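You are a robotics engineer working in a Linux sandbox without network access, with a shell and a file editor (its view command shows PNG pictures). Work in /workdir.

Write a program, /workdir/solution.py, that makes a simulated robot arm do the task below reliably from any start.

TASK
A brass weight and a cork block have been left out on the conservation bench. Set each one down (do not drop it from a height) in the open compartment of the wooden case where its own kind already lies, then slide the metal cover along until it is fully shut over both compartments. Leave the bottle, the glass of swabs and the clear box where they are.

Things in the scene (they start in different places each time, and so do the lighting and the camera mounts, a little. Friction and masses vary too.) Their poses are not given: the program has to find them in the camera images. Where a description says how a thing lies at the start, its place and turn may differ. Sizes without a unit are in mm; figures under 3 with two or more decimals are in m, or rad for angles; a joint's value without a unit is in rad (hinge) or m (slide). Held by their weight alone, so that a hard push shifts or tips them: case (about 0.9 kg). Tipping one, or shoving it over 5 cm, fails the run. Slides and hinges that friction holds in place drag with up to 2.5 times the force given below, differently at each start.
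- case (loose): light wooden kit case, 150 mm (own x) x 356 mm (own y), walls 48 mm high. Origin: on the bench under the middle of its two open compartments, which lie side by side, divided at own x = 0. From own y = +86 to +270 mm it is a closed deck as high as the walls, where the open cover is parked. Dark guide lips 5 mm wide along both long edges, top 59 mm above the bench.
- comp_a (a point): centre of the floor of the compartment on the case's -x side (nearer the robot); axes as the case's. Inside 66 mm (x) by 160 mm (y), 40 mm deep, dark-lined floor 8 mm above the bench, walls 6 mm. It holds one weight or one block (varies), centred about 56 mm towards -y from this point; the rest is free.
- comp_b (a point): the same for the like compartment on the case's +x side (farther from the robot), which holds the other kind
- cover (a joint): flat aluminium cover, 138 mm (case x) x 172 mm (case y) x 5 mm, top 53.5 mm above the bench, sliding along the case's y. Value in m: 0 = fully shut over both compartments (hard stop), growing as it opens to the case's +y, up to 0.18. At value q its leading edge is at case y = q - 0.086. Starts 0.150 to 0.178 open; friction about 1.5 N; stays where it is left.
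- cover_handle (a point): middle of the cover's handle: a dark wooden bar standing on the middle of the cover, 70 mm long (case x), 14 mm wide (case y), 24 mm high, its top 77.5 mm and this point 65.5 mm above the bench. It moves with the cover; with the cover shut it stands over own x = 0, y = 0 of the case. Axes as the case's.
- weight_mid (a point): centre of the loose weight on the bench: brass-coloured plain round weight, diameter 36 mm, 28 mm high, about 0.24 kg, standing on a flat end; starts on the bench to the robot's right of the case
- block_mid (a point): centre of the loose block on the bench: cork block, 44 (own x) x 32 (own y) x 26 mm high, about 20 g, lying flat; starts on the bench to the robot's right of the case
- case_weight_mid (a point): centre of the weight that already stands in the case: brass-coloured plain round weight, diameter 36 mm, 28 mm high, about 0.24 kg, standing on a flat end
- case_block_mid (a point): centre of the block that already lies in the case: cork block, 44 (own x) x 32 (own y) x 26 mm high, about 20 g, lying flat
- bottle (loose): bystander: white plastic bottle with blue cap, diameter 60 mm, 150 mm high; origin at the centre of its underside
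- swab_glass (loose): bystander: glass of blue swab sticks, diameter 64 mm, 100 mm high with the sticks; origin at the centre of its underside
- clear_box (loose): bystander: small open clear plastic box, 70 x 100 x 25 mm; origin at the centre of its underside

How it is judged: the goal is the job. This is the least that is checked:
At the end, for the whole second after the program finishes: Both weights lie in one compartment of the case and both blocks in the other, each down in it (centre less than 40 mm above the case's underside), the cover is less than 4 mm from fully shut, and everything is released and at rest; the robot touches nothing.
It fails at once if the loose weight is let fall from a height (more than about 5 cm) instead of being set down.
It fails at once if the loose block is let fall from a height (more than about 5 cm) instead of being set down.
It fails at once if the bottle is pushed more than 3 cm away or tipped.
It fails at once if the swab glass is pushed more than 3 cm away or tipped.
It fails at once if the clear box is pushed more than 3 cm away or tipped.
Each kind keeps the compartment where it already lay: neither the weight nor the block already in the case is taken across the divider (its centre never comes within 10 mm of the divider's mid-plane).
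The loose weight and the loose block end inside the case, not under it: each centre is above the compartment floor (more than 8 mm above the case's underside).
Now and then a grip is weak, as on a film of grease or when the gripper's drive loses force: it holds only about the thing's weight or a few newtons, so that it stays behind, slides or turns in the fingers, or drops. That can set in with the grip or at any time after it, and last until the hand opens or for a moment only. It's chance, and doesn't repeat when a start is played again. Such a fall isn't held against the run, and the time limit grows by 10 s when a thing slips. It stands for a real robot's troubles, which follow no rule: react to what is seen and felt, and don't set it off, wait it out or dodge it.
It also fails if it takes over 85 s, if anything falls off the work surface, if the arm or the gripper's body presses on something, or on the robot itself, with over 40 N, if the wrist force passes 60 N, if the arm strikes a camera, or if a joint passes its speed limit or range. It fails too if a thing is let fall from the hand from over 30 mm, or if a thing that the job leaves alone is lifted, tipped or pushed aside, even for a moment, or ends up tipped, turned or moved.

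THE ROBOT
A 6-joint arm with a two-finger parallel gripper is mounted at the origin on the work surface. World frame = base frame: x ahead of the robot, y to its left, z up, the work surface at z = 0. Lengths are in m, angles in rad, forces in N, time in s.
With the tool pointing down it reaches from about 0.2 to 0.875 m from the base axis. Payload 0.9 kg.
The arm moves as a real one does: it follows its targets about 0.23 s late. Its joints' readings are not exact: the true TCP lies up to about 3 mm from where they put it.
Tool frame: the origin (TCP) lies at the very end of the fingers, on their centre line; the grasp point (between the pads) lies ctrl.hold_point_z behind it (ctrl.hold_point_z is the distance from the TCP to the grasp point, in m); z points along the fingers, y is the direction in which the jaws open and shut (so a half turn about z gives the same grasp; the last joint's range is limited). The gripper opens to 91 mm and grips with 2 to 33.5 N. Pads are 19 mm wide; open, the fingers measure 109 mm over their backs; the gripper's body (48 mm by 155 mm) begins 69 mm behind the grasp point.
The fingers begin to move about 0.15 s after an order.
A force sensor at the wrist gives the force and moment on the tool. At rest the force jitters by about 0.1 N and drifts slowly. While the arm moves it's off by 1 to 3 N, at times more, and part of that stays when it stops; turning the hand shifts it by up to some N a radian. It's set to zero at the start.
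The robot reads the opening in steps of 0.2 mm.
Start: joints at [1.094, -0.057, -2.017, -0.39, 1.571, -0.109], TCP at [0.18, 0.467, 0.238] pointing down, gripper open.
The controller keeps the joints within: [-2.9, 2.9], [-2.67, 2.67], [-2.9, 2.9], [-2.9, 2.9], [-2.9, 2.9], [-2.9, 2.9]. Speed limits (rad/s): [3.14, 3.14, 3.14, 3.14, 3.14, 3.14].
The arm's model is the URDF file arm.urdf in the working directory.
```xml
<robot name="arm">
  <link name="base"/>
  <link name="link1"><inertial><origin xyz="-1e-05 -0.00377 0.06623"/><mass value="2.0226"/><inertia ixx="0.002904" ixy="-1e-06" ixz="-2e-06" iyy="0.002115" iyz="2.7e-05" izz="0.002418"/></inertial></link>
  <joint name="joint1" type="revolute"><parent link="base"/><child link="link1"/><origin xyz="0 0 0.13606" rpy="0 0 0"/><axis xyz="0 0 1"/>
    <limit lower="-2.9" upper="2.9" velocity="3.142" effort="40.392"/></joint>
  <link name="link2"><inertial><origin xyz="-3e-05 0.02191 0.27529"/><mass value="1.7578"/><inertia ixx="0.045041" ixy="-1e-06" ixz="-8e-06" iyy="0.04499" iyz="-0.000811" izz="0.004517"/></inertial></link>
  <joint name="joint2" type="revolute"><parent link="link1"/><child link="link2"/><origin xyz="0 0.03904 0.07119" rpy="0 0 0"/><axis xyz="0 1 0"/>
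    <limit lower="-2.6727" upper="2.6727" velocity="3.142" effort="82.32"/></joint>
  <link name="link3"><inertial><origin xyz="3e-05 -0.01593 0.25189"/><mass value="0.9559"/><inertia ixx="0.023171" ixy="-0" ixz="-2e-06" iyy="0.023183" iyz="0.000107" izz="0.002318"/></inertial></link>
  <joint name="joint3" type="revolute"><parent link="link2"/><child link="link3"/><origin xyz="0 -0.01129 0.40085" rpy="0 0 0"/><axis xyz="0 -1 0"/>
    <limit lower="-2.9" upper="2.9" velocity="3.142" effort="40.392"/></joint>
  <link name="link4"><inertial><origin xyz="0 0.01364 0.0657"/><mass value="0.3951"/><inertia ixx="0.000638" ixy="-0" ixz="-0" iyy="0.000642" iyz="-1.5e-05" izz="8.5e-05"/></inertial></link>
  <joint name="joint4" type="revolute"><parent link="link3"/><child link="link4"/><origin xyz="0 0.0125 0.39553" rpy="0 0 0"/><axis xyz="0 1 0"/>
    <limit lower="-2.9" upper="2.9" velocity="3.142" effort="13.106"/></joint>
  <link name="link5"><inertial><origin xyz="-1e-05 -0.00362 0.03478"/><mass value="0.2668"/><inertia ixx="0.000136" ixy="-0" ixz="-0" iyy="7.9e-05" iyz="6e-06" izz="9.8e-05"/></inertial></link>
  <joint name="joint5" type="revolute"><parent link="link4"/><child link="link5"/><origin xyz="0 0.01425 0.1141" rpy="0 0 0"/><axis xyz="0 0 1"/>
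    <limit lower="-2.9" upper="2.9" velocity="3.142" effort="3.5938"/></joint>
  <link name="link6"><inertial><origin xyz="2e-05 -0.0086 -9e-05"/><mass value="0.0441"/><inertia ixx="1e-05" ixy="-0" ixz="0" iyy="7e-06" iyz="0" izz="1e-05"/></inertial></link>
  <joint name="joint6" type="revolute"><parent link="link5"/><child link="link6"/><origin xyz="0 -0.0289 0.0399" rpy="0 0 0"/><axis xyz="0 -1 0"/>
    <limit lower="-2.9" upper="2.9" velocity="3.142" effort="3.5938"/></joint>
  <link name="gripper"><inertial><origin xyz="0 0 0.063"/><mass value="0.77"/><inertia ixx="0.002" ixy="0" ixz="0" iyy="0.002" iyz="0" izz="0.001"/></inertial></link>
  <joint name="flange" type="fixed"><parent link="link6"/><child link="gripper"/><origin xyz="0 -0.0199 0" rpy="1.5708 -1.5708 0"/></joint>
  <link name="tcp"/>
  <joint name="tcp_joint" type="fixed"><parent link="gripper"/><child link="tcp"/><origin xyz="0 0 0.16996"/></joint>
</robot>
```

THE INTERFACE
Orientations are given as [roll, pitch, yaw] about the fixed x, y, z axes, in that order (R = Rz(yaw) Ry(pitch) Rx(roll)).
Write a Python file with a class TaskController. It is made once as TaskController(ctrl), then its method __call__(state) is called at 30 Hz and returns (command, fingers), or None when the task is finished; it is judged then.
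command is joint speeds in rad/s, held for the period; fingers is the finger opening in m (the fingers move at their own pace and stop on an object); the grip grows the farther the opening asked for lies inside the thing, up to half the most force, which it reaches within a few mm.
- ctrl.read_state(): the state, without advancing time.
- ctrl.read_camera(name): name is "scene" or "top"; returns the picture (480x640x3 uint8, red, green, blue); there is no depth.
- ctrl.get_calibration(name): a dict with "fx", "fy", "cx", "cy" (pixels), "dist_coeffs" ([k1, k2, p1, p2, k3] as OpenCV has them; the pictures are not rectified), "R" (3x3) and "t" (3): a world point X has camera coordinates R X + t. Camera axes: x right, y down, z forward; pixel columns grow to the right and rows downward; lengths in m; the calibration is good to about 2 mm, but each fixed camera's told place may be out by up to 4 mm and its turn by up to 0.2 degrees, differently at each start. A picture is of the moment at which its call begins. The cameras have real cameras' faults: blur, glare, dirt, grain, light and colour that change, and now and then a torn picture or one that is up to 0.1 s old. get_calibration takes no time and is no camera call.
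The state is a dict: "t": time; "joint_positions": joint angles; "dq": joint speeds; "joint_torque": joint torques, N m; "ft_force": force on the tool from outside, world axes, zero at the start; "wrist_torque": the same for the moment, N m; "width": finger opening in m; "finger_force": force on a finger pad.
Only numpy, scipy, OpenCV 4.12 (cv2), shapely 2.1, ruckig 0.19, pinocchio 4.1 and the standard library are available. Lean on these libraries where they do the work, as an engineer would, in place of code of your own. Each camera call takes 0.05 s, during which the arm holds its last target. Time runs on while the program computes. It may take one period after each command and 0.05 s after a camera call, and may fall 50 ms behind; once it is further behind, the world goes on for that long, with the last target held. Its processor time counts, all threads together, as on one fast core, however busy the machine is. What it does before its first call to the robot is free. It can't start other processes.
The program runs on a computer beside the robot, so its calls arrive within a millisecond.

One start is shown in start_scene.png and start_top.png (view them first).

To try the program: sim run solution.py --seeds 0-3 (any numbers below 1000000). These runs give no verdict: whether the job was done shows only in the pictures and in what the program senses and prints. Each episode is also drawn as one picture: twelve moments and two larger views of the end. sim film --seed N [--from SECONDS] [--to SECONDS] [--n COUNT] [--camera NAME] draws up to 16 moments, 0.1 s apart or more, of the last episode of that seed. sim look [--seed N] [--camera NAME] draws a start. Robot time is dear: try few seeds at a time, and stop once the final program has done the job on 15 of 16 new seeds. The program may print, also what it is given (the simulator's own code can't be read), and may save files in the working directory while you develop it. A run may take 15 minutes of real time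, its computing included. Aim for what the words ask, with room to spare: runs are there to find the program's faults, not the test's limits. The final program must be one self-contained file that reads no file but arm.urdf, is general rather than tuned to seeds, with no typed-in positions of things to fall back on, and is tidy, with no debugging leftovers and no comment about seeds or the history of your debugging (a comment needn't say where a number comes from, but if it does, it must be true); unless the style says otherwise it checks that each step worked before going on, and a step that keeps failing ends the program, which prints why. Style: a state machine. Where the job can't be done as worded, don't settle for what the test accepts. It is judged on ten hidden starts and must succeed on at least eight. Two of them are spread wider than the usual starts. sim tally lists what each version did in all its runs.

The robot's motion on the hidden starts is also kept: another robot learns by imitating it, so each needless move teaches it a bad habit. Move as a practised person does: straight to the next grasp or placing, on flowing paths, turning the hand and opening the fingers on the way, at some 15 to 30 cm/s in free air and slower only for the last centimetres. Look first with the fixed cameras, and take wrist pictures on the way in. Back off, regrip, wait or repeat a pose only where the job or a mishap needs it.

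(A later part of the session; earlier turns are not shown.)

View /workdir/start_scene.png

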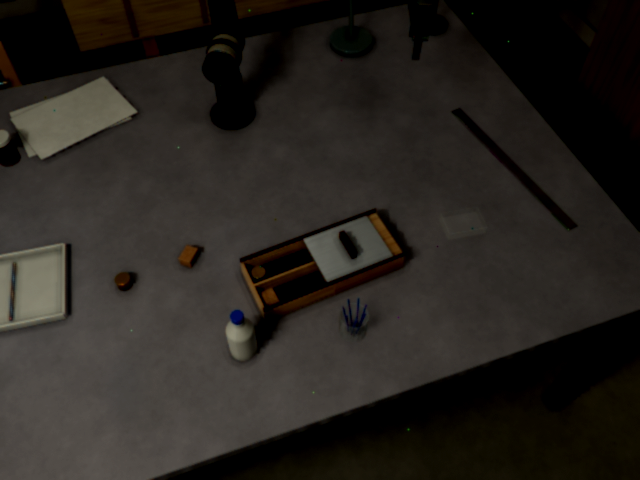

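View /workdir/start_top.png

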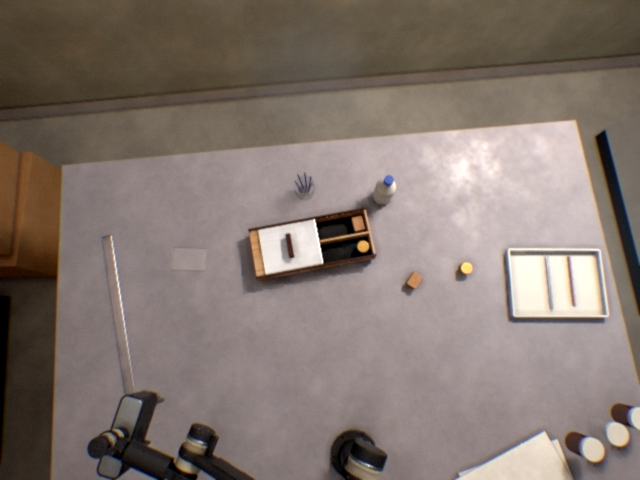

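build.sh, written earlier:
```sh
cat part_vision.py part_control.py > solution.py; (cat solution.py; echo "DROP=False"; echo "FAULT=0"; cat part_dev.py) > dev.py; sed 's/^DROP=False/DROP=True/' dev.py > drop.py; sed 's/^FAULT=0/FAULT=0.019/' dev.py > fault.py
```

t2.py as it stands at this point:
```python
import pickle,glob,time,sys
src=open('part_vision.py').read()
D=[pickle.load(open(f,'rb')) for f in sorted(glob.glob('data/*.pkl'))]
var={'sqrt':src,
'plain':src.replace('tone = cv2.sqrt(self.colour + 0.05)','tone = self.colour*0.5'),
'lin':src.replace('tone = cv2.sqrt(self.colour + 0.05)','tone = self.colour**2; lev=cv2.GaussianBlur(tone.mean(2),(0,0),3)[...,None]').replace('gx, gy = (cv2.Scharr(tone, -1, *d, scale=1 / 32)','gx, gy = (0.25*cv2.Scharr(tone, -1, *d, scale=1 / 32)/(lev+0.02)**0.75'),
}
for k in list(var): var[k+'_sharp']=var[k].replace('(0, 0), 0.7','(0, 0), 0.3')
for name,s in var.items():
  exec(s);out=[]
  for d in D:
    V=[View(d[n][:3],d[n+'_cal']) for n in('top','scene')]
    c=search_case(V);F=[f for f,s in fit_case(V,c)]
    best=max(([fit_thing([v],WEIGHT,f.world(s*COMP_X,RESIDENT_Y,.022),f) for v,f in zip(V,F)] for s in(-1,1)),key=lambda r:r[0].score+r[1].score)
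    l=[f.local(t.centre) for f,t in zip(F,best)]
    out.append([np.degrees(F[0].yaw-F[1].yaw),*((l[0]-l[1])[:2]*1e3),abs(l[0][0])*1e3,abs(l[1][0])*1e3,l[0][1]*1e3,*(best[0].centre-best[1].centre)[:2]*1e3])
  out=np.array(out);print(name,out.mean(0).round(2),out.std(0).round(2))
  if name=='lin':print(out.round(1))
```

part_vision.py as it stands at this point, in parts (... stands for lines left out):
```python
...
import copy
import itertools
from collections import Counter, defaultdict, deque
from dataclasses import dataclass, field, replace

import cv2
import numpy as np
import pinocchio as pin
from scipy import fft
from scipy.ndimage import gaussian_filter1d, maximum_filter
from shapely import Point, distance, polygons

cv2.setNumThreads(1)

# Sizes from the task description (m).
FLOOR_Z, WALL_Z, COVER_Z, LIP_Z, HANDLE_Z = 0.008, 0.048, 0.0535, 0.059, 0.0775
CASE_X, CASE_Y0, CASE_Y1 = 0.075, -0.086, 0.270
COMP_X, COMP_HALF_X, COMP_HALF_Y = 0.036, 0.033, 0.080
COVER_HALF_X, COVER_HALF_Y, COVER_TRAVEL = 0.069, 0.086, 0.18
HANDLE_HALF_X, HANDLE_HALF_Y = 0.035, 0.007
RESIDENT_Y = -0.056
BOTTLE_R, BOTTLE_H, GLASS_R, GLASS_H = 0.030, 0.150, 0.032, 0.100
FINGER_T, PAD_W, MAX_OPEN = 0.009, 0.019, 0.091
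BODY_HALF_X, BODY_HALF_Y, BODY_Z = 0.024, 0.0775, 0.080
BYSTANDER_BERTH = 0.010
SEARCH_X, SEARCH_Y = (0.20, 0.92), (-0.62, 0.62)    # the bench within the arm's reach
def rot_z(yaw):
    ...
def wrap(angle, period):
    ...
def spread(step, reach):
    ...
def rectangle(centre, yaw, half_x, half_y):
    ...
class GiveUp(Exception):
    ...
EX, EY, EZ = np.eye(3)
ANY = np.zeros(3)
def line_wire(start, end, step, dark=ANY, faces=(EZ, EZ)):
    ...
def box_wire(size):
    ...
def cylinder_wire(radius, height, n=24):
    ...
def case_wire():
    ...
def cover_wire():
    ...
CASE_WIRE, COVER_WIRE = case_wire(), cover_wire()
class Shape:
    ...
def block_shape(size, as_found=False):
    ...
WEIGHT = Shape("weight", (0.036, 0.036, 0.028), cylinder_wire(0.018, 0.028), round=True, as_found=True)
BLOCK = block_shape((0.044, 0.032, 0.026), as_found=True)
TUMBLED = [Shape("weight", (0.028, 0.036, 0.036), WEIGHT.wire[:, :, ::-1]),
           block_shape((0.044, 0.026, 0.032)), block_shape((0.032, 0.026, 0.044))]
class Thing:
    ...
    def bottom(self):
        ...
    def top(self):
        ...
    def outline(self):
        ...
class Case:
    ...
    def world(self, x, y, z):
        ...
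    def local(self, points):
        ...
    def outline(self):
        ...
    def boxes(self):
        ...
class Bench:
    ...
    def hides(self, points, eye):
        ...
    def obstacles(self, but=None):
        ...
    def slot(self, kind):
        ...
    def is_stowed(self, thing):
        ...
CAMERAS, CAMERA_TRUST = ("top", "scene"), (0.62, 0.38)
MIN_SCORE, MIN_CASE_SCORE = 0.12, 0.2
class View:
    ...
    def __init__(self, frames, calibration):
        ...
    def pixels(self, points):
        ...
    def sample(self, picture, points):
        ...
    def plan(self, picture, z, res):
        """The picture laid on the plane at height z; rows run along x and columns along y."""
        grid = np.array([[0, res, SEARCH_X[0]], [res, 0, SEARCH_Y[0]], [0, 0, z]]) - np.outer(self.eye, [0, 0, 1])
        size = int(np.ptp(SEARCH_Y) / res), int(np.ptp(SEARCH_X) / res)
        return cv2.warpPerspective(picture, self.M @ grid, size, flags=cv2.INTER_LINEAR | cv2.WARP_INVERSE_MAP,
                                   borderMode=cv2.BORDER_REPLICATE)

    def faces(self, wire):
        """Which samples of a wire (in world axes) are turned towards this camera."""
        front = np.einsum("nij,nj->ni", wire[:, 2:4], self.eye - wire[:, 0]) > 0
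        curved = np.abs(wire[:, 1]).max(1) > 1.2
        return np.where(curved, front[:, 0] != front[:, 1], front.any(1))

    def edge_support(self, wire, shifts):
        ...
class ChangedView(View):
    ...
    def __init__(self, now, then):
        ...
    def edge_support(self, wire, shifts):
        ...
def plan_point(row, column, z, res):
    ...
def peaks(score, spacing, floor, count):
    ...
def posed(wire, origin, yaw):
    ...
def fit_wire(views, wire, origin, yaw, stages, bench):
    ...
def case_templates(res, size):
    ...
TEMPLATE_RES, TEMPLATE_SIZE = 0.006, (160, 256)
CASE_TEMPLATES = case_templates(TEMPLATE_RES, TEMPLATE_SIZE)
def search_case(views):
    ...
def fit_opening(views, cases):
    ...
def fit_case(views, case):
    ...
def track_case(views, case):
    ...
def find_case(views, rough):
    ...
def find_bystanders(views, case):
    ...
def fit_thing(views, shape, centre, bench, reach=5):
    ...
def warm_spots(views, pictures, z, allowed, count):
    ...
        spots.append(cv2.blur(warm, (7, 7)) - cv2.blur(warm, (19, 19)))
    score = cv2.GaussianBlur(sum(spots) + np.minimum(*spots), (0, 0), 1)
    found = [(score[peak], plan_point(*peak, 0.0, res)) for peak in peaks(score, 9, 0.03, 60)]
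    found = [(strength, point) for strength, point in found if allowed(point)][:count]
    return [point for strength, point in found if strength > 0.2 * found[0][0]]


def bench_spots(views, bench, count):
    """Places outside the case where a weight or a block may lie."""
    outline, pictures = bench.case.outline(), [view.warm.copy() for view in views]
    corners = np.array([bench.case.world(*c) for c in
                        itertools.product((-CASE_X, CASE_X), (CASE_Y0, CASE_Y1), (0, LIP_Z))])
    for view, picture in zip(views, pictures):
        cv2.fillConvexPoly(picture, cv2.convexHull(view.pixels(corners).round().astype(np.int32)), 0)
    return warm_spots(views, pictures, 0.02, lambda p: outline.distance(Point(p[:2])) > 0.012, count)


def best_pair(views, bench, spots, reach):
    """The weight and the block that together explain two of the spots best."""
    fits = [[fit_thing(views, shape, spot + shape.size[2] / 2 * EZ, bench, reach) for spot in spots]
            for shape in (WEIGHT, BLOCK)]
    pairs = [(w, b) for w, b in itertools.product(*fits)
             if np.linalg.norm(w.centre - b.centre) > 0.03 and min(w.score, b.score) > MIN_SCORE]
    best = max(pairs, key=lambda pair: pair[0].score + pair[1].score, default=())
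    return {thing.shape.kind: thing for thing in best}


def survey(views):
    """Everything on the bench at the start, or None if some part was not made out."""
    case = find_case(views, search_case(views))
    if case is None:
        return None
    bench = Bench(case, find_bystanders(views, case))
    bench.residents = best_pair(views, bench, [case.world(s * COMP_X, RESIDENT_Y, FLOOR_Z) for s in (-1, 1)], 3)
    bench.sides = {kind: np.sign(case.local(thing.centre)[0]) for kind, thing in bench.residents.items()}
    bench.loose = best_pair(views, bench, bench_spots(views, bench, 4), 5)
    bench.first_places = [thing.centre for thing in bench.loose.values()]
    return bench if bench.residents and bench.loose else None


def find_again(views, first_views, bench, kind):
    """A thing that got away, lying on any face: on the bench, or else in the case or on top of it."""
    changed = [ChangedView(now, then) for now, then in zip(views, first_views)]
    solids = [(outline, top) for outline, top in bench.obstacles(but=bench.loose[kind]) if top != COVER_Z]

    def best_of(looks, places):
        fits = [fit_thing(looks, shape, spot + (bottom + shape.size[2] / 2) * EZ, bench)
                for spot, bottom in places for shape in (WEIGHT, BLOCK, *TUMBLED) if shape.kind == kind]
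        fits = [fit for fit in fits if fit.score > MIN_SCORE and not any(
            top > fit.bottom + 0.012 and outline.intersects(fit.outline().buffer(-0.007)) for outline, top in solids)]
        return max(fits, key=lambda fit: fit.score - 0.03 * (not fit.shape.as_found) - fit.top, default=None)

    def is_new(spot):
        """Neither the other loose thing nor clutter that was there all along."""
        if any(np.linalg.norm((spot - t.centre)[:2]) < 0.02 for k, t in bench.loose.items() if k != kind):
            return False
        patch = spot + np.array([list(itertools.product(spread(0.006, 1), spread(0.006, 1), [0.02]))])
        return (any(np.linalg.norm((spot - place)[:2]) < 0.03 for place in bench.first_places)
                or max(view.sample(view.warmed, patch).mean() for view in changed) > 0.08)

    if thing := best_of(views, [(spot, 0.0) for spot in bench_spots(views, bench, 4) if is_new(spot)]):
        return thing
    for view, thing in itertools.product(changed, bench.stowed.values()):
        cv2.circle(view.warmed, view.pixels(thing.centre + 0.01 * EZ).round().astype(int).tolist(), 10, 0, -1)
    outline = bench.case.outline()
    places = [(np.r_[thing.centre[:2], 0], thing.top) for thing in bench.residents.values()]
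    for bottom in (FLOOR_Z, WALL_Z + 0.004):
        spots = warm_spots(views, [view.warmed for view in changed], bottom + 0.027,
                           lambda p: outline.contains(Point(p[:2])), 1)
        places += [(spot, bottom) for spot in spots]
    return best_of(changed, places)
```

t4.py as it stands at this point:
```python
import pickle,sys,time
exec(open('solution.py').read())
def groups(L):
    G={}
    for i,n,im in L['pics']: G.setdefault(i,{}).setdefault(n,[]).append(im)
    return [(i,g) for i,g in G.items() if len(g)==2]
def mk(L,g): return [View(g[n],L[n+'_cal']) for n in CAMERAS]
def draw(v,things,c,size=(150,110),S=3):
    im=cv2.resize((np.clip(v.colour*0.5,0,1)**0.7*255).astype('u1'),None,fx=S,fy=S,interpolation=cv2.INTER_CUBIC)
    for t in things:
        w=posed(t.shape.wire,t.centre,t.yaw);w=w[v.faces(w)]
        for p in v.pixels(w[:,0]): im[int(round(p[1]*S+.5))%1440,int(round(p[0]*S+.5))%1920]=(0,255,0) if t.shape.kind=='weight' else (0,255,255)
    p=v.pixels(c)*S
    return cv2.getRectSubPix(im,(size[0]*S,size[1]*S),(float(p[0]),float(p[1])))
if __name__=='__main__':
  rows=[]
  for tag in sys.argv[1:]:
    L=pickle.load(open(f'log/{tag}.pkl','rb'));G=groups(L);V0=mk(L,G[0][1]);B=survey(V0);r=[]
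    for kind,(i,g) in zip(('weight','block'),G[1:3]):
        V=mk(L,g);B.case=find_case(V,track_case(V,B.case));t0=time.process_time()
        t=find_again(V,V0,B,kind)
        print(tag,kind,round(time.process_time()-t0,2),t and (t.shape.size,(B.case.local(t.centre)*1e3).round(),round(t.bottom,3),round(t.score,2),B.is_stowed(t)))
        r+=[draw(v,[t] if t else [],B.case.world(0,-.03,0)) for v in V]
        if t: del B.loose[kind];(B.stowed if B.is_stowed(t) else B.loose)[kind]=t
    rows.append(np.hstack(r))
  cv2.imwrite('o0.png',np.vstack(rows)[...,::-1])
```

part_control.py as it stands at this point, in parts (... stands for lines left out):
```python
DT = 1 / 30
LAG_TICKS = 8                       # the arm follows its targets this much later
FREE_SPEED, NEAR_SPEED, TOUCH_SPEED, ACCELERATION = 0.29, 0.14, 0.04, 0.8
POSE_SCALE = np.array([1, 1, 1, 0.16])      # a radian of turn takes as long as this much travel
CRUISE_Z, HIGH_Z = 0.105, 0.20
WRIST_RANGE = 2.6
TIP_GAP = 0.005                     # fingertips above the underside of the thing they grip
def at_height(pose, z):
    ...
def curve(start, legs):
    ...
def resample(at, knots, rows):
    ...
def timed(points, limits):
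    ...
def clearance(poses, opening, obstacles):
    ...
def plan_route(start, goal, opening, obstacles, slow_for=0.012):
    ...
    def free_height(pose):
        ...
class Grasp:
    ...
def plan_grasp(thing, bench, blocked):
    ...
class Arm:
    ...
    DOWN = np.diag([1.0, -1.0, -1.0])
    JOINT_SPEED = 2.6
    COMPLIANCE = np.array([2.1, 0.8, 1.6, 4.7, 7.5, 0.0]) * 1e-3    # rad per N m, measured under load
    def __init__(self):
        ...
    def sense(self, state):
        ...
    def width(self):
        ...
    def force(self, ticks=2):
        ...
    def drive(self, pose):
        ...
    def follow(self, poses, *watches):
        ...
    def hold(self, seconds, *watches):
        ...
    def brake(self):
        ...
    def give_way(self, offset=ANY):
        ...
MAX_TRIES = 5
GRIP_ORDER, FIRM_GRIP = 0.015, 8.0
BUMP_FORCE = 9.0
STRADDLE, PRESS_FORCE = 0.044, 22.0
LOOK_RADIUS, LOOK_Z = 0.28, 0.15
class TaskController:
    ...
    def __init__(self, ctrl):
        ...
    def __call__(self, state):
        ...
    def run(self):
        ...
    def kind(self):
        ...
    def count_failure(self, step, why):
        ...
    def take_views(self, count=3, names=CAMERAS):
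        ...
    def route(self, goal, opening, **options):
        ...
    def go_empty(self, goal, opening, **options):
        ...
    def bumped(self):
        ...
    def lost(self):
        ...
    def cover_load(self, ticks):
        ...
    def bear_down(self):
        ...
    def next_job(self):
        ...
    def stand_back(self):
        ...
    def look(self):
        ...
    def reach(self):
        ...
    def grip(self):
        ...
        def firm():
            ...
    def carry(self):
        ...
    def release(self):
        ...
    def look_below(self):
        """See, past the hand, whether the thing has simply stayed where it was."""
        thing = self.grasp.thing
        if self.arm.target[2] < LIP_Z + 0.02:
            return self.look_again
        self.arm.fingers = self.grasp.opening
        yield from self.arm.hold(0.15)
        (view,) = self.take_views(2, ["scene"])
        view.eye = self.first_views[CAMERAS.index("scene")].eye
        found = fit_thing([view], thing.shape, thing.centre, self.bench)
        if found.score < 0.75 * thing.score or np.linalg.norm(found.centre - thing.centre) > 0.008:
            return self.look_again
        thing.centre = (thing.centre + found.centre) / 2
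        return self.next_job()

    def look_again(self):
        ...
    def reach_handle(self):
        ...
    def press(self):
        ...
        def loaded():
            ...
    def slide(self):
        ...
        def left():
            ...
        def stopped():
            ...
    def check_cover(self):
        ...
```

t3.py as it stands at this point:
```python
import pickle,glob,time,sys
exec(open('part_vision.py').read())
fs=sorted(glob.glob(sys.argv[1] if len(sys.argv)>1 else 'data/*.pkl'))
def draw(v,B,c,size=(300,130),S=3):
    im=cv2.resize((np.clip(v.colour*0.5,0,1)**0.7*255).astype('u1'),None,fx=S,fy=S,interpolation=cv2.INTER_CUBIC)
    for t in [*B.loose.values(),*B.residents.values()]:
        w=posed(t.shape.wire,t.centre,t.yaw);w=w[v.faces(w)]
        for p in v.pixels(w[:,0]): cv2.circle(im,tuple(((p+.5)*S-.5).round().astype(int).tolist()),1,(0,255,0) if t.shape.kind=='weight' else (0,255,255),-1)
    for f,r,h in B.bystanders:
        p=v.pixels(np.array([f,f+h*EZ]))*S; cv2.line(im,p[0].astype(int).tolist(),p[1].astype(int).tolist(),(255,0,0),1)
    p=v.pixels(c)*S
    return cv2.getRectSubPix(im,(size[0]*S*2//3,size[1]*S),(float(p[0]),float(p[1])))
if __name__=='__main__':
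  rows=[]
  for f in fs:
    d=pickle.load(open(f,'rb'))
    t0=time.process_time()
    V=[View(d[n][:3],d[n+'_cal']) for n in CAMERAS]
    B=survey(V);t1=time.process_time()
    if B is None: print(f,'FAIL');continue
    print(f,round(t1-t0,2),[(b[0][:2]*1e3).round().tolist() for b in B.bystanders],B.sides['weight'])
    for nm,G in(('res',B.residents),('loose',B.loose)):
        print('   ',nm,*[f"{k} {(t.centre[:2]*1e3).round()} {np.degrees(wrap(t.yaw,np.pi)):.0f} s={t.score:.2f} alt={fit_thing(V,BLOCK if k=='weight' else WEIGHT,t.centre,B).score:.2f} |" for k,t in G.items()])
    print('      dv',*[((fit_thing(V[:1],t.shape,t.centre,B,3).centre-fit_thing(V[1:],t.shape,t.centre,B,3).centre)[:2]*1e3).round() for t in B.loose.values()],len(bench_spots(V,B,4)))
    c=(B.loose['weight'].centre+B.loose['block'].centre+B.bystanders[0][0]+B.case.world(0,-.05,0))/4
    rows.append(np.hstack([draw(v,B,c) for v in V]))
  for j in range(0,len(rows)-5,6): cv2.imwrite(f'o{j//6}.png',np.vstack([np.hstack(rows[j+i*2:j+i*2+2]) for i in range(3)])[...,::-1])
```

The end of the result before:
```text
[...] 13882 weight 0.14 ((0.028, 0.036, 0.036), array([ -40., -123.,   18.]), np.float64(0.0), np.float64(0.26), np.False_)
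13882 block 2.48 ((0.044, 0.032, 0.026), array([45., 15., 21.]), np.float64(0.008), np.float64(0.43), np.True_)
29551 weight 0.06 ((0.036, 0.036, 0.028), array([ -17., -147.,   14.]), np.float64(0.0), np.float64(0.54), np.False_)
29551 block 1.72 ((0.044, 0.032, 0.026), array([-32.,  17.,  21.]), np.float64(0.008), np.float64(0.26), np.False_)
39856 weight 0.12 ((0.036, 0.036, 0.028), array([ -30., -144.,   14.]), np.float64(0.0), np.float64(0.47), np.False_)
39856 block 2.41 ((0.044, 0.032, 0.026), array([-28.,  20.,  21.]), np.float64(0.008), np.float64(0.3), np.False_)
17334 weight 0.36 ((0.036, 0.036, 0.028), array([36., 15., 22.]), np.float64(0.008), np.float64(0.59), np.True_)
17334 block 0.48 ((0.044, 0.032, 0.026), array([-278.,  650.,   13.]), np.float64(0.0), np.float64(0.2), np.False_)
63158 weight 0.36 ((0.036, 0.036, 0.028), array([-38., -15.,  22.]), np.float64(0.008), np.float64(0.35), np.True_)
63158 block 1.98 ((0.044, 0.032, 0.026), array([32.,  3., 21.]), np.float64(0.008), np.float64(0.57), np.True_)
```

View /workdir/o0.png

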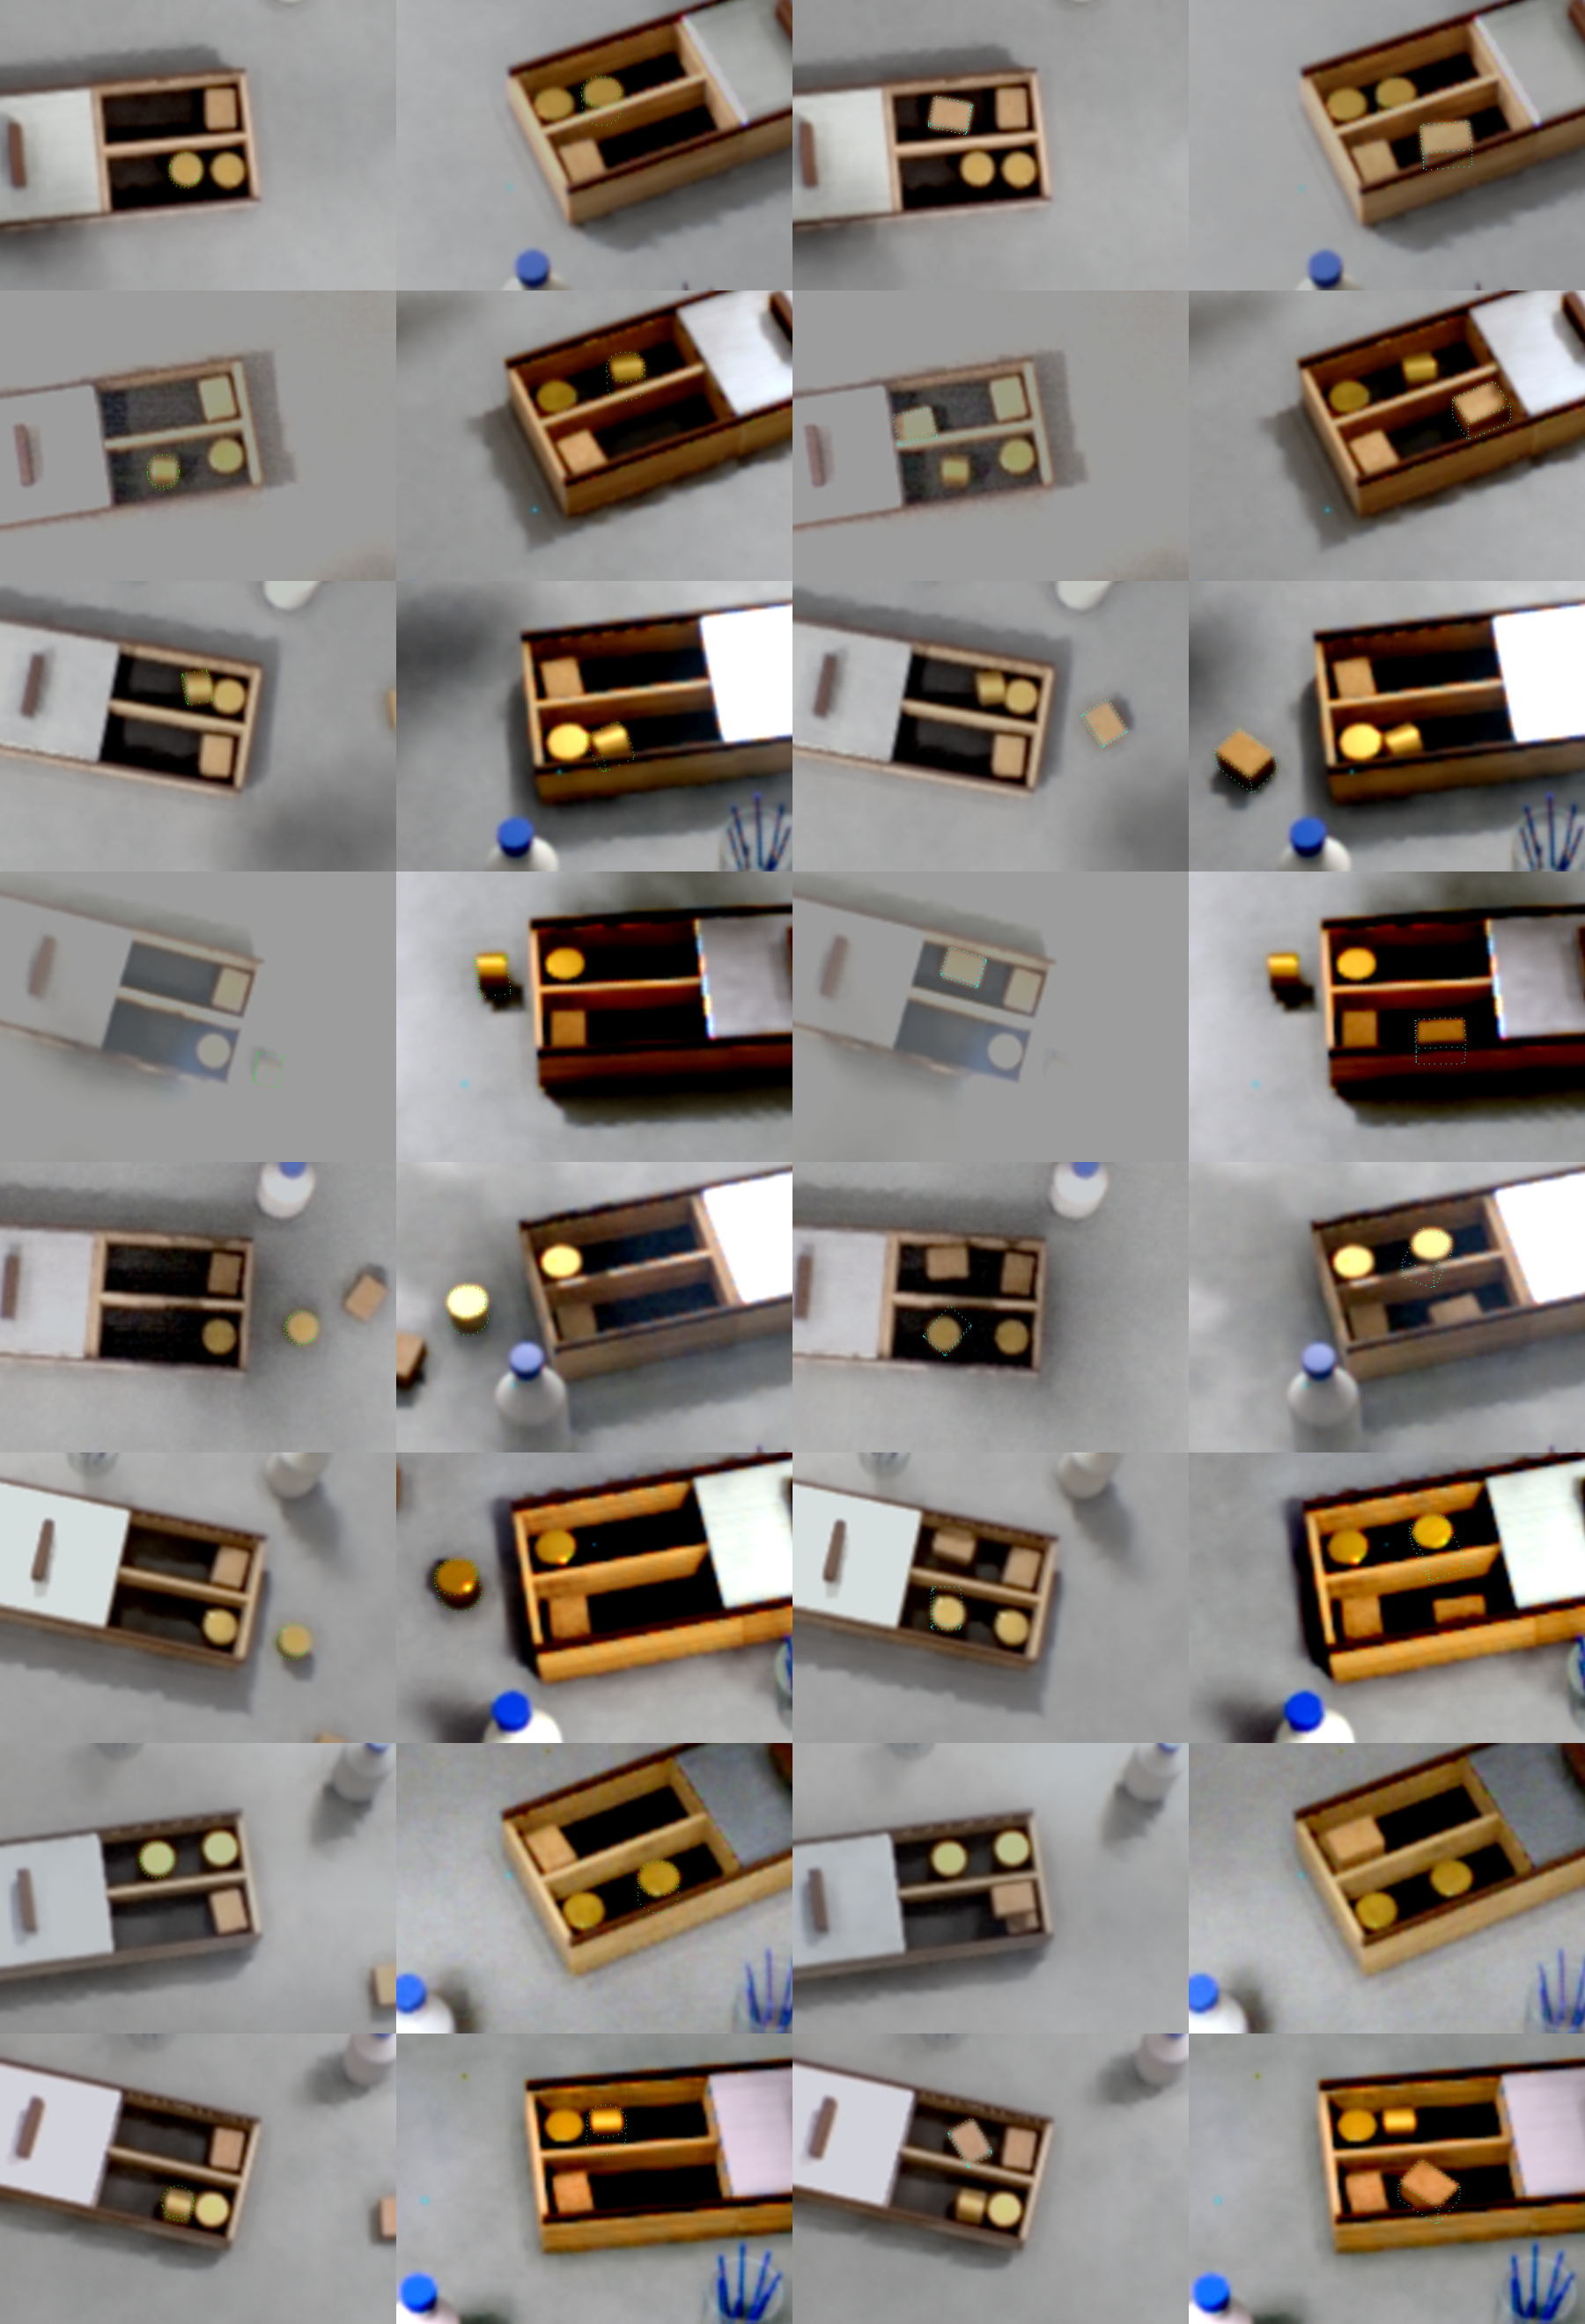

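```bash
cd /workdir; python3 - <<'E'
s=open('part_vision.py').read()
s=s.replace('''        """Neither the other loose thing nor clutter that was there all along."""
''','''        """Near the way it was carried, and neither the other loose thing nor clutter that was there before."""
        if LineString([bench.loose[kind].centre[:2], bench.slot(kind)[:2]]).distance(Point(spot[:2])) > 0.3:
            return False
''').replace('import Point, distance','import LineString, Point, distance')
open('part_vision.py','w').write(s)
s=open('t4.py').read()
s=s.replace("        V=mk(L,g);B.case","        if kind=='block' and tag in('29551','39856'): w=B.loose.pop('weight');w.centre=B.slot('weight')+.014*EZ;B.stowed['weight']=w\n        V=mk(L,g);B.case")
open('t4.py','w').write(s)
E
sh build.sh; python3 t4.py 29551 39856 17334;  sim run drop.py --seeds 14-17 | grep -v drawn
```

```text
29551 weight 0.12 ((0.036, 0.036, 0.028), array([ -17., -147.,   14.]), np.float64(0.0), np.float64(0.54), np.False_)
29551 block 1.63 ((0.044, 0.032, 0.026), array([45., 24., 21.]), np.float64(0.008), np.float64(0.5), np.True_)
39856 weight 0.08 ((0.036, 0.036, 0.028), array([ -30., -144.,   14.]), np.float64(0.0), np.float64(0.47), np.False_)
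39856 block 2.11 ((0.044, 0.032, 0.026), array([50., 27., 21.]), np.float64(0.008), np.float64(0.44), np.True_)
17334 weight 0.26 ((0.036, 0.036, 0.028), array([36., 15., 22.]), np.float64(0.008), np.float64(0.59), np.True_)
17334 block 1.82 ((0.044, 0.032, 0.026), array([-25., -49.,  47.]), np.float64(0.034), np.float64(0.36), np.False_)
seed 14: ran (28.59 s, 1.07 s of it while the program computed)
  peaks (forces smoothed over 0.04 s; joint_speed as a share of its limit): {'wrist_N': 25.22, 'joint_speed': 0.32}
  printed:
    test drop weight 0.112
    7.5 s, carrying the weight: it slipped from the fingers.
    test drop block 0.172
    14.9 s, carrying the block: it slipped from the fingers.
    Done: both things are in the case and the cover is shut.
    case [626.  17.   0.] moved [ 2.4 -1.3  0. ] 0.7 q 167 1.0 felt True drag 3.4
    17334 reach@0.0 [weight  [ 509. -346.   14.] s0.50 turn0 op64 c0.0] grip@4.8 carry@5.2 [w35.4] look_again@7.5 reach@9.5 [block  [ 519. -229.   13.] s0.34 turn-90 op72 c0.6] grip@12.8 carry@13.3 [w43.7] look_again@14.9 reach@16.6 [block (0.044, 0.026, 0.032) [516. -64.  16.] s0.38 turn-31 op54 c1.9] grip@19.2 carry@19.7 [w25.8] release@22.0 reach_handle@22.2 press@24.0 slide@24.3 check_cover@26.2 end@27.1
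seed 15: ran (29.19 s, 0.91 s of it while the program computed)
  peaks (forces smoothed over 0.04 s; joint_speed as a share of its limit): {'wrist_N': 22.31, 'joint_speed': 0.31}
  printed:
    test drop weight 0.203
    7.2 s, carrying the weight: it slipped from the fingers.
    test drop block 0.175
    19.4 s, carrying the block: it slipped from the fingers.
    Done: both things are in the case and the cover is shut.
    case [608. 106.   0.] moved [ 1.2 -0.4  0. ] 0.3 q 164 -0.5 felt True drag 4.0
    63158 reach@0.0 [weight  [ 385. -326.   14.] s0.50 turn0 op64 c0.0] grip@4.5 carry@5.0 [w35.4] look_again@7.2 reach@8.9 [weight  [513. -93.  14.] s0.54 turn0 op64 c0.0] grip@11.4 carry@11.9 [w35.6] release@14.4 reach@14.6 [block  [ 559. -149.   13.] s0.41 turn-76 op72 c0.5] grip@17.2 carry@17.7 [w43.7] look_again@19.4 reach_handle@21.3 press@24.5 slide@24.9 check_cover@26.8 end@27.6
seed 16: ran (17.13 s, 1.07 s of it while the program computed)
  peaks (forces smoothed over 0.04 s; joint_speed as a share of its limit): {'wrist_N': 2.82, 'joint_speed': 0.49}
  printed:
    test drop weight 0.095
    7.1 s, carrying the weight: it slipped from the fingers.
    test drop block 0.206
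    13.3 s, carrying the block: it slipped from the fingers.
    Stopped: the fingers have no room round the block.
    case [530.  19.   0.] moved [0.3 1.5 0. ] -0.2 q 165 164.0 felt False drag 0.0
    30181 reach@0.0 [weight  [ 485. -291.   14.] s0.38 turn30 op64 c0.2] grip@4.6 carry@5.0 [w35.6] look_again@7.1 reach@8.6 [block  [ 492. -220.   13.] s0.35 turn74 op72 c0.5] grip@11.4 carry@11.9 [w44.1] look_again@13.3 end@14.9
seed 17: ran (29.71 s, 0.86 s of it while the program computed)
  peaks (forces smoothed over 0.04 s; joint_speed as a share of its limit): {'wrist_N': 24.62, 'joint_speed': 0.37}
  printed:
    test drop weight 0.066
    6.8 s, carrying the weight: it slipped from the fingers.
    test drop block 0.264
    13.6 s, carrying the block: it slipped from the fingers.
    19.0 s, carrying the block: it slipped from the fingers.
    Done: both things are in the case and the cover is shut.
    case [621. -36.   0.] moved [ 5.5 -1.   0. ] 0.6 q 153 -0.5 felt True drag 3.0
    04570 reach@0.0 [weight  [ 469. -229.   14.] s0.40 turn0 op64 c0.0] grip@4.4 carry@4.9 [w35.6] look_again@6.8 reach@8.9 [block  [ 446. -306.   13.] s0.31 turn45 op72 c0.3] grip@11.8 carry@12.2 [w43.7] look_again@13.6 reach@15.3 [block  [ 500. -161.   13.] s0.36 turn18 op72 c0.1] grip@17.8 carry@18.3 [w43.7] look_below@19.0 reach@19.1 [block  [ 499. -159.   13.] s0.36 turn18 op72 c0.1] grip@20.3 carry@20.7 [w43.7] release@23.1 reach_handle@23.3 press@25.1 slide@25.5 check_cover@27.4 end@28.2
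4 run
```

```bash
cd /workdir; python3 t4.py 30181 04570
```

View /workdir/o0.png

```text
30181 weight 0.29 ((0.036, 0.036, 0.028), array([-29.,  12.,  22.]), np.float64(0.008), np.float64(0.56), np.True_)
30181 block 0.16 ((0.044, 0.026, 0.032), array([ 15., -97.,  16.]), np.float64(0.0), np.float64(0.27), np.False_)
04570 weight 0.27 ((0.036, 0.036, 0.028), array([34.,  9., 22.]), np.float64(0.008), np.float64(0.56), np.True_)
04570 block 0.35 ((0.044, 0.032, 0.026), array([-108., -136.,   13.]), np.float64(0.0), np.float64(0.36), np.False_)
```

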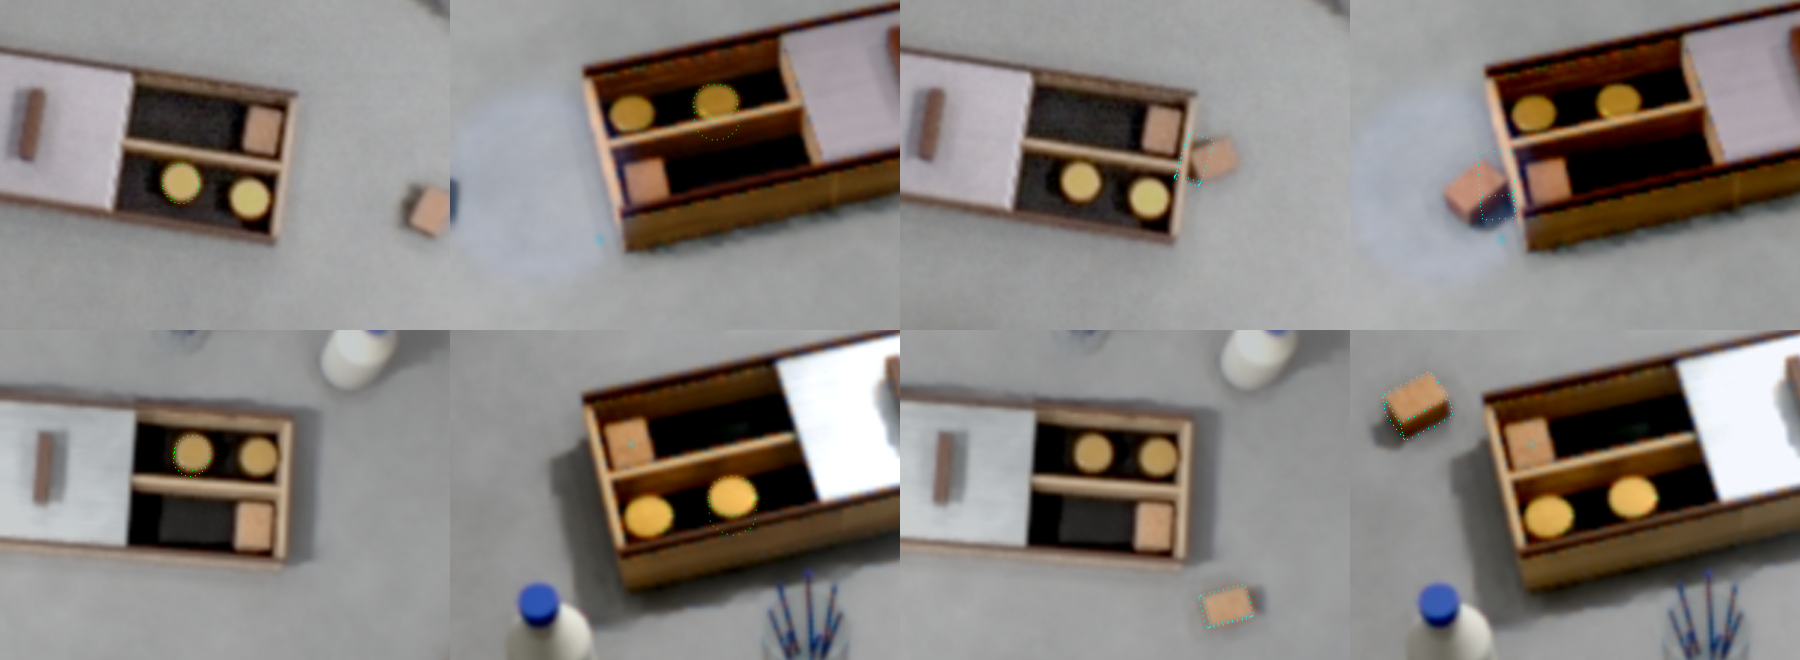

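```bash
cd /workdir; python3 - <<'E'
s=open('part_vision.py').read()
s=s.replace('''    def faces(self, wire):''','''    def without(self, case):
        """This view with the case's edges and colour blanked out."""
        corners = [case.world(*c) for c in itertools.product((-CASE_X, CASE_X), (CASE_Y0, CASE_Y1), (0, LIP_Z))]
        hull = cv2.convexHull(self.pixels(np.array(corners)).round().astype(np.int32))
        view = copy.copy(self)
        view.warm, view.tensor = (cv2.polylines(cv2.fillConvexPoly(picture.copy(), hull, 0), [hull], True, 0, 2)
                                  for picture in (self.warm, self.tensor))
        return view

    def faces(self, wire):''')
a=s.index('def bench_spots');b=s.index('def best_pair')
s=s[:a]+'''def bench_spots(views, case):
    """Places outside the case where a weight or a block may lie."""
    outline = case.outline()
    return warm_spots(views, [view.warm for view in views], 0.02, lambda p: outline.distance(Point(p[:2])) > 0.008, 4)


'''+s[b:]
s=s.replace('''    bench.loose = best_pair(views, bench, bench_spots(views, bench, 4), 5)''','''    outside = [view.without(case) for view in views]
    bench.loose = best_pair(outside, bench, bench_spots(outside, case), 5)''')
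s=s.replace('''    if thing := best_of(views, [(spot, 0.0) for spot in bench_spots(views, bench, 4) if is_new(spot)]):''','''    outside = [view.without(bench.case) for view in views]
    if thing := best_of(outside, [(spot, 0.0) for spot in bench_spots(outside, bench.case) if is_new(spot)]):''')
open('part_vision.py','w').write(s)
s=open('part_control.py').read()
s=s.replace("found = fit_thing([view], thing","found = fit_thing([view.without(self.bench.case)], thing")
open('part_control.py','w').write(s)
s=open('t3.py').read().replace(",len(bench_spots(V,B,4))","")
open('t3.py','w').write(s)
s=open('t4.py').read().replace("B.is_stowed(t)))","B.is_stowed(t),(lambda g:g and (round(g.opening,3),round(g.cost,1)))(plan_grasp(t,B,[]) if not B.loose.update({kind:t}) else 0)))")
open('t4.py','w').write(s)
E
sh build.sh; export OMP_NUM_THREADS=1; python3 t4.py 30181 04570 13882 31607 17334 63158; python3 t3.py 'data*/*.pkl' | grep -E 'loose|FAIL'
```

```text
30181 weight 0.23 ((0.036, 0.036, 0.028), array([-29.,  12.,  22.]), np.float64(0.008), np.float64(0.56), np.True_, (0.056, np.float64(0.7)))
30181 block 0.15 ((0.044, 0.032, 0.026), array([  17., -116.,   13.]), np.float64(0.0), np.float64(0.33), np.False_, (0.052, np.float64(6.1)))
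04570 weight 0.21 ((0.036, 0.036, 0.028), array([34.,  9., 22.]), np.float64(0.008), np.float64(0.56), np.True_, (0.056, np.float64(1.2)))
04570 block 0.16 ((0.044, 0.032, 0.026), array([-108., -136.,   13.]), np.float64(0.0), np.float64(0.36), np.False_, (0.072, np.float64(0.1)))
13882 weight 0.05 ((0.028, 0.036, 0.036), array([ -40., -123.,   18.]), np.float64(0.0), np.float64(0.26), np.False_, (0.064, np.float64(0.6)))
13882 block 0.89 ((0.044, 0.032, 0.026), array([45., 15., 21.]), np.float64(0.008), np.float64(0.43), np.True_, (0.064, np.float64(1.7)))
31607 weight 0.27 ((0.028, 0.036, 0.036), array([ 41., -19.,  26.]), np.float64(0.008), np.float64(0.4), np.True_, None)
31607 block 0.15 ((0.044, 0.032, 0.026), array([  26., -159.,   13.]), np.float64(0.0), np.float64(0.35), np.False_, (0.072, np.float64(0.3)))
17334 weight 0.2 ((0.036, 0.036, 0.028), array([20., 31., 22.]), np.float64(0.008), np.float64(0.25), np.True_, (0.064, np.float64(1.6)))
17334 block 0.09 ((0.044, 0.026, 0.032), array([-119.,  -63.,   16.]), np.float64(0.0), np.float64(0.37), np.False_, (0.054, np.float64(1.9)))
63158 weight 0.04 ((0.036, 0.036, 0.028), array([ -51., -216.,   14.]), np.float64(0.0), np.float64(0.54), np.False_, (0.064, np.float64(0.0)))
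63158 block 0.76 ((0.044, 0.032, 0.026), array([-45.,  27.,  21.]), np.float64(0.008), np.float64(0.31), np.False_, (0.052, np.float64(5.9)))
    loose weight [ 590. -246.] 0 s=0.48 alt=0.25 | block [ 344. -286.] -13 s=0.33 alt=0.18 |
    loose weight [ 474. -413.] 0 s=0.45 alt=0.25 | block [ 537. -314.] -12 s=0.33 alt=0.19 |
    loose weight [ 645. -245.] 0 s=0.43 alt=0.22 | block [ 498. -341.] -1 s=0.36 alt=0.26 |
    loose weight [ 390. -396.] 0 s=0.42 alt=0.24 | block [ 592. -329.] 33 s=0.37 alt=0.21 |
    loose weight [ 422. -241.] 0 s=0.48 alt=0.24 | block [ 600. -349.] -31 s=0.33 alt=0.22 |
    loose weight [ 477. -203.] 0 s=0.55 alt=0.29 | block [ 525. -286.] -13 s=0.43 alt=0.25 |
    loose weight [ 521. -263.] 0 s=0.54 alt=0.25 | block [ 516. -170.] -37 s=0.34 alt=0.23 |
    loose weight [ 580. -241.] 0 s=0.47 alt=0.28 | block [ 457. -270.] -14 s=0.36 alt=0.25 |
    loose weight [ 603. -279.] 0 s=0.44 alt=0.19 | block [ 531. -324.] -27 s=0.25 alt=0.21 |
    loose weight [ 491. -195.] 0 s=0.45 alt=0.23 | block [ 536. -347.] -36 s=0.39 alt=0.26 |
    loose weight [ 493. -318.] 0 s=0.45 alt=0.21 | block [ 589. -278.] 5 s=0.33 alt=0.23 |
    loose weight [ 343. -424.] 0 s=0.43 alt=0.27 | block [ 545. -434.] -13 s=0.36 alt=0.19 |
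    loose weight [ 518. -329.] 0 s=0.31 alt=0.19 | block [ 481. -409.] 8 s=0.31 alt=0.18 |
    loose weight [ 482. -284.] 0 s=0.38 alt=0.20 | block [ 598. -347.] 10 s=0.27 alt=0.21 |
    loose weight [ 389. -444.] 0 s=0.33 alt=0.16 | block [ 458. -203.] -40 s=0.28 alt=0.23 |
    loose weight [ 613. -310.] 0 s=0.46 alt=0.26 | block [ 363. -271.] -36 s=0.39 alt=0.22 |
    loose weight [ 443. -335.] 0 s=0.40 alt=0.19 | block [ 658. -208.] -18 s=0.37 alt=0.23 |
    loose weight [ 606. -225.] 0 s=0.46 alt=0.26 | block [ 513. -206.] 31 s=0.36 alt=0.23 |
    loose weight [ 464. -391.] 0 s=0.50 alt=0.24 | block [ 536. -296.] -29 s=0.37 alt=0.27 |
    loose weight [ 455. -372.] 0 s=0.47 alt=0.21 | block [ 555. -190.] 17 s=0.35 alt=0.20 |
    loose weight [ 533. -238.] 0 s=0.39 alt=0.29 | block [ 488. -168.] 31 s=0.40 alt=0.19 |
    loose weight [ 660. -241.] 0 s=0.45 alt=0.24 | block [ 532. -192.] 18 s=0.38 alt=0.19 |
    loose weight [ 614. -231.] 0 s=0.47 alt=0.24 | block [ 386. -334.] 22 s=0.39 alt=0.20 |
    loose weight [ 409. -158.] 0 s=0.43 alt=0.28 | block [ 561. -334.] 31 s=0.40 alt=0.23 |
    loose weight [ 585. -226.] 0 s=0.50 alt=0.26 | block [ 444. -350.] -29 s=0.37 alt=0.22 |
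    loose weight [ 444. -266.] 0 s=0.46 alt=0.26 | block [ 479. -334.] -15 s=0.36 alt=0.22 |
    loose weight [ 684. -203.] 0 s=0.50 alt=0.24 | block [ 396. -295.] -5 s=0.41 alt=0.27 |
    loose weight [ 622. -284.] 0 s=0.49 alt=0.22 | block [ 344. -396.] 14 s=0.33 alt=0.28 |
    loose weight [ 501. -325.] 0 s=0.56 alt=0.29 | block [ 417. -306.] -35 s=0.36 alt=0.26 |
    loose weight [ 518. -387.] 0 s=0.39 alt=0.25 | block [ 559. -275.] 1 s=0.38 alt=0.20 |
    loose weight [ 510. -435.] 0 s=0.38 alt=0.23 | block [ 528. -260.] 20 s=0.34 alt=0.24 |
    loose weight [ 581. -183.] 0 s=0.51 alt=0.22 | block [ 350. -298.] -47 s=0.34 alt=0.20 |
    loose weight [ 496. -338.] 0 s=0.44 alt=0.20 | block [ 418. -377.] -10 s=0.31 alt=0.23 |
    loose weight [ 485. -193.] 0 s=0.54 alt=0.27 | block [ 629. -226.] 18 s=0.40 alt=0.26 |
    loose weight [ 472. -419.] 0 s=0.46 alt=0.31 | block [ 390. -300.] 27 s=0.37 alt=0.26 |
    loose weight [ 478. -320.] 0 s=0.40 alt=0.23 | block [ 560. -380.] 37 s=0.32 alt=0.19 |
    loose weight [ 352. -277.] 0 s=0.37 alt=0.26 | block [ 525. -310.] 14 s=0.34 alt=0.16 |
    loose weight [ 581. -185.] 0 s=0.49 alt=0.20 | block [ 338. -404.] 2 s=0.27 alt=0.27 |
    loose weight [ 548. -306.] 0 s=0.47 alt=0.27 | block [ 582. -404.] -38 s=0.35 alt=0.25 |
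    loose weight [ 424. -324.] 0 s=0.53 alt=0.26 | block [ 620. -356.] 2 s=0.38 alt=0.27 |
    loose weight [ 383. -398.] 0 s=0.41 alt=0.24 | block [ 498. -374.] 22 s=0.37 alt=0.18 |
    loose weight [ 362. -277.] 0 s=0.48 alt=0.24 | block [ 493. -194.] 20 s=0.38 alt=0.25 |
```

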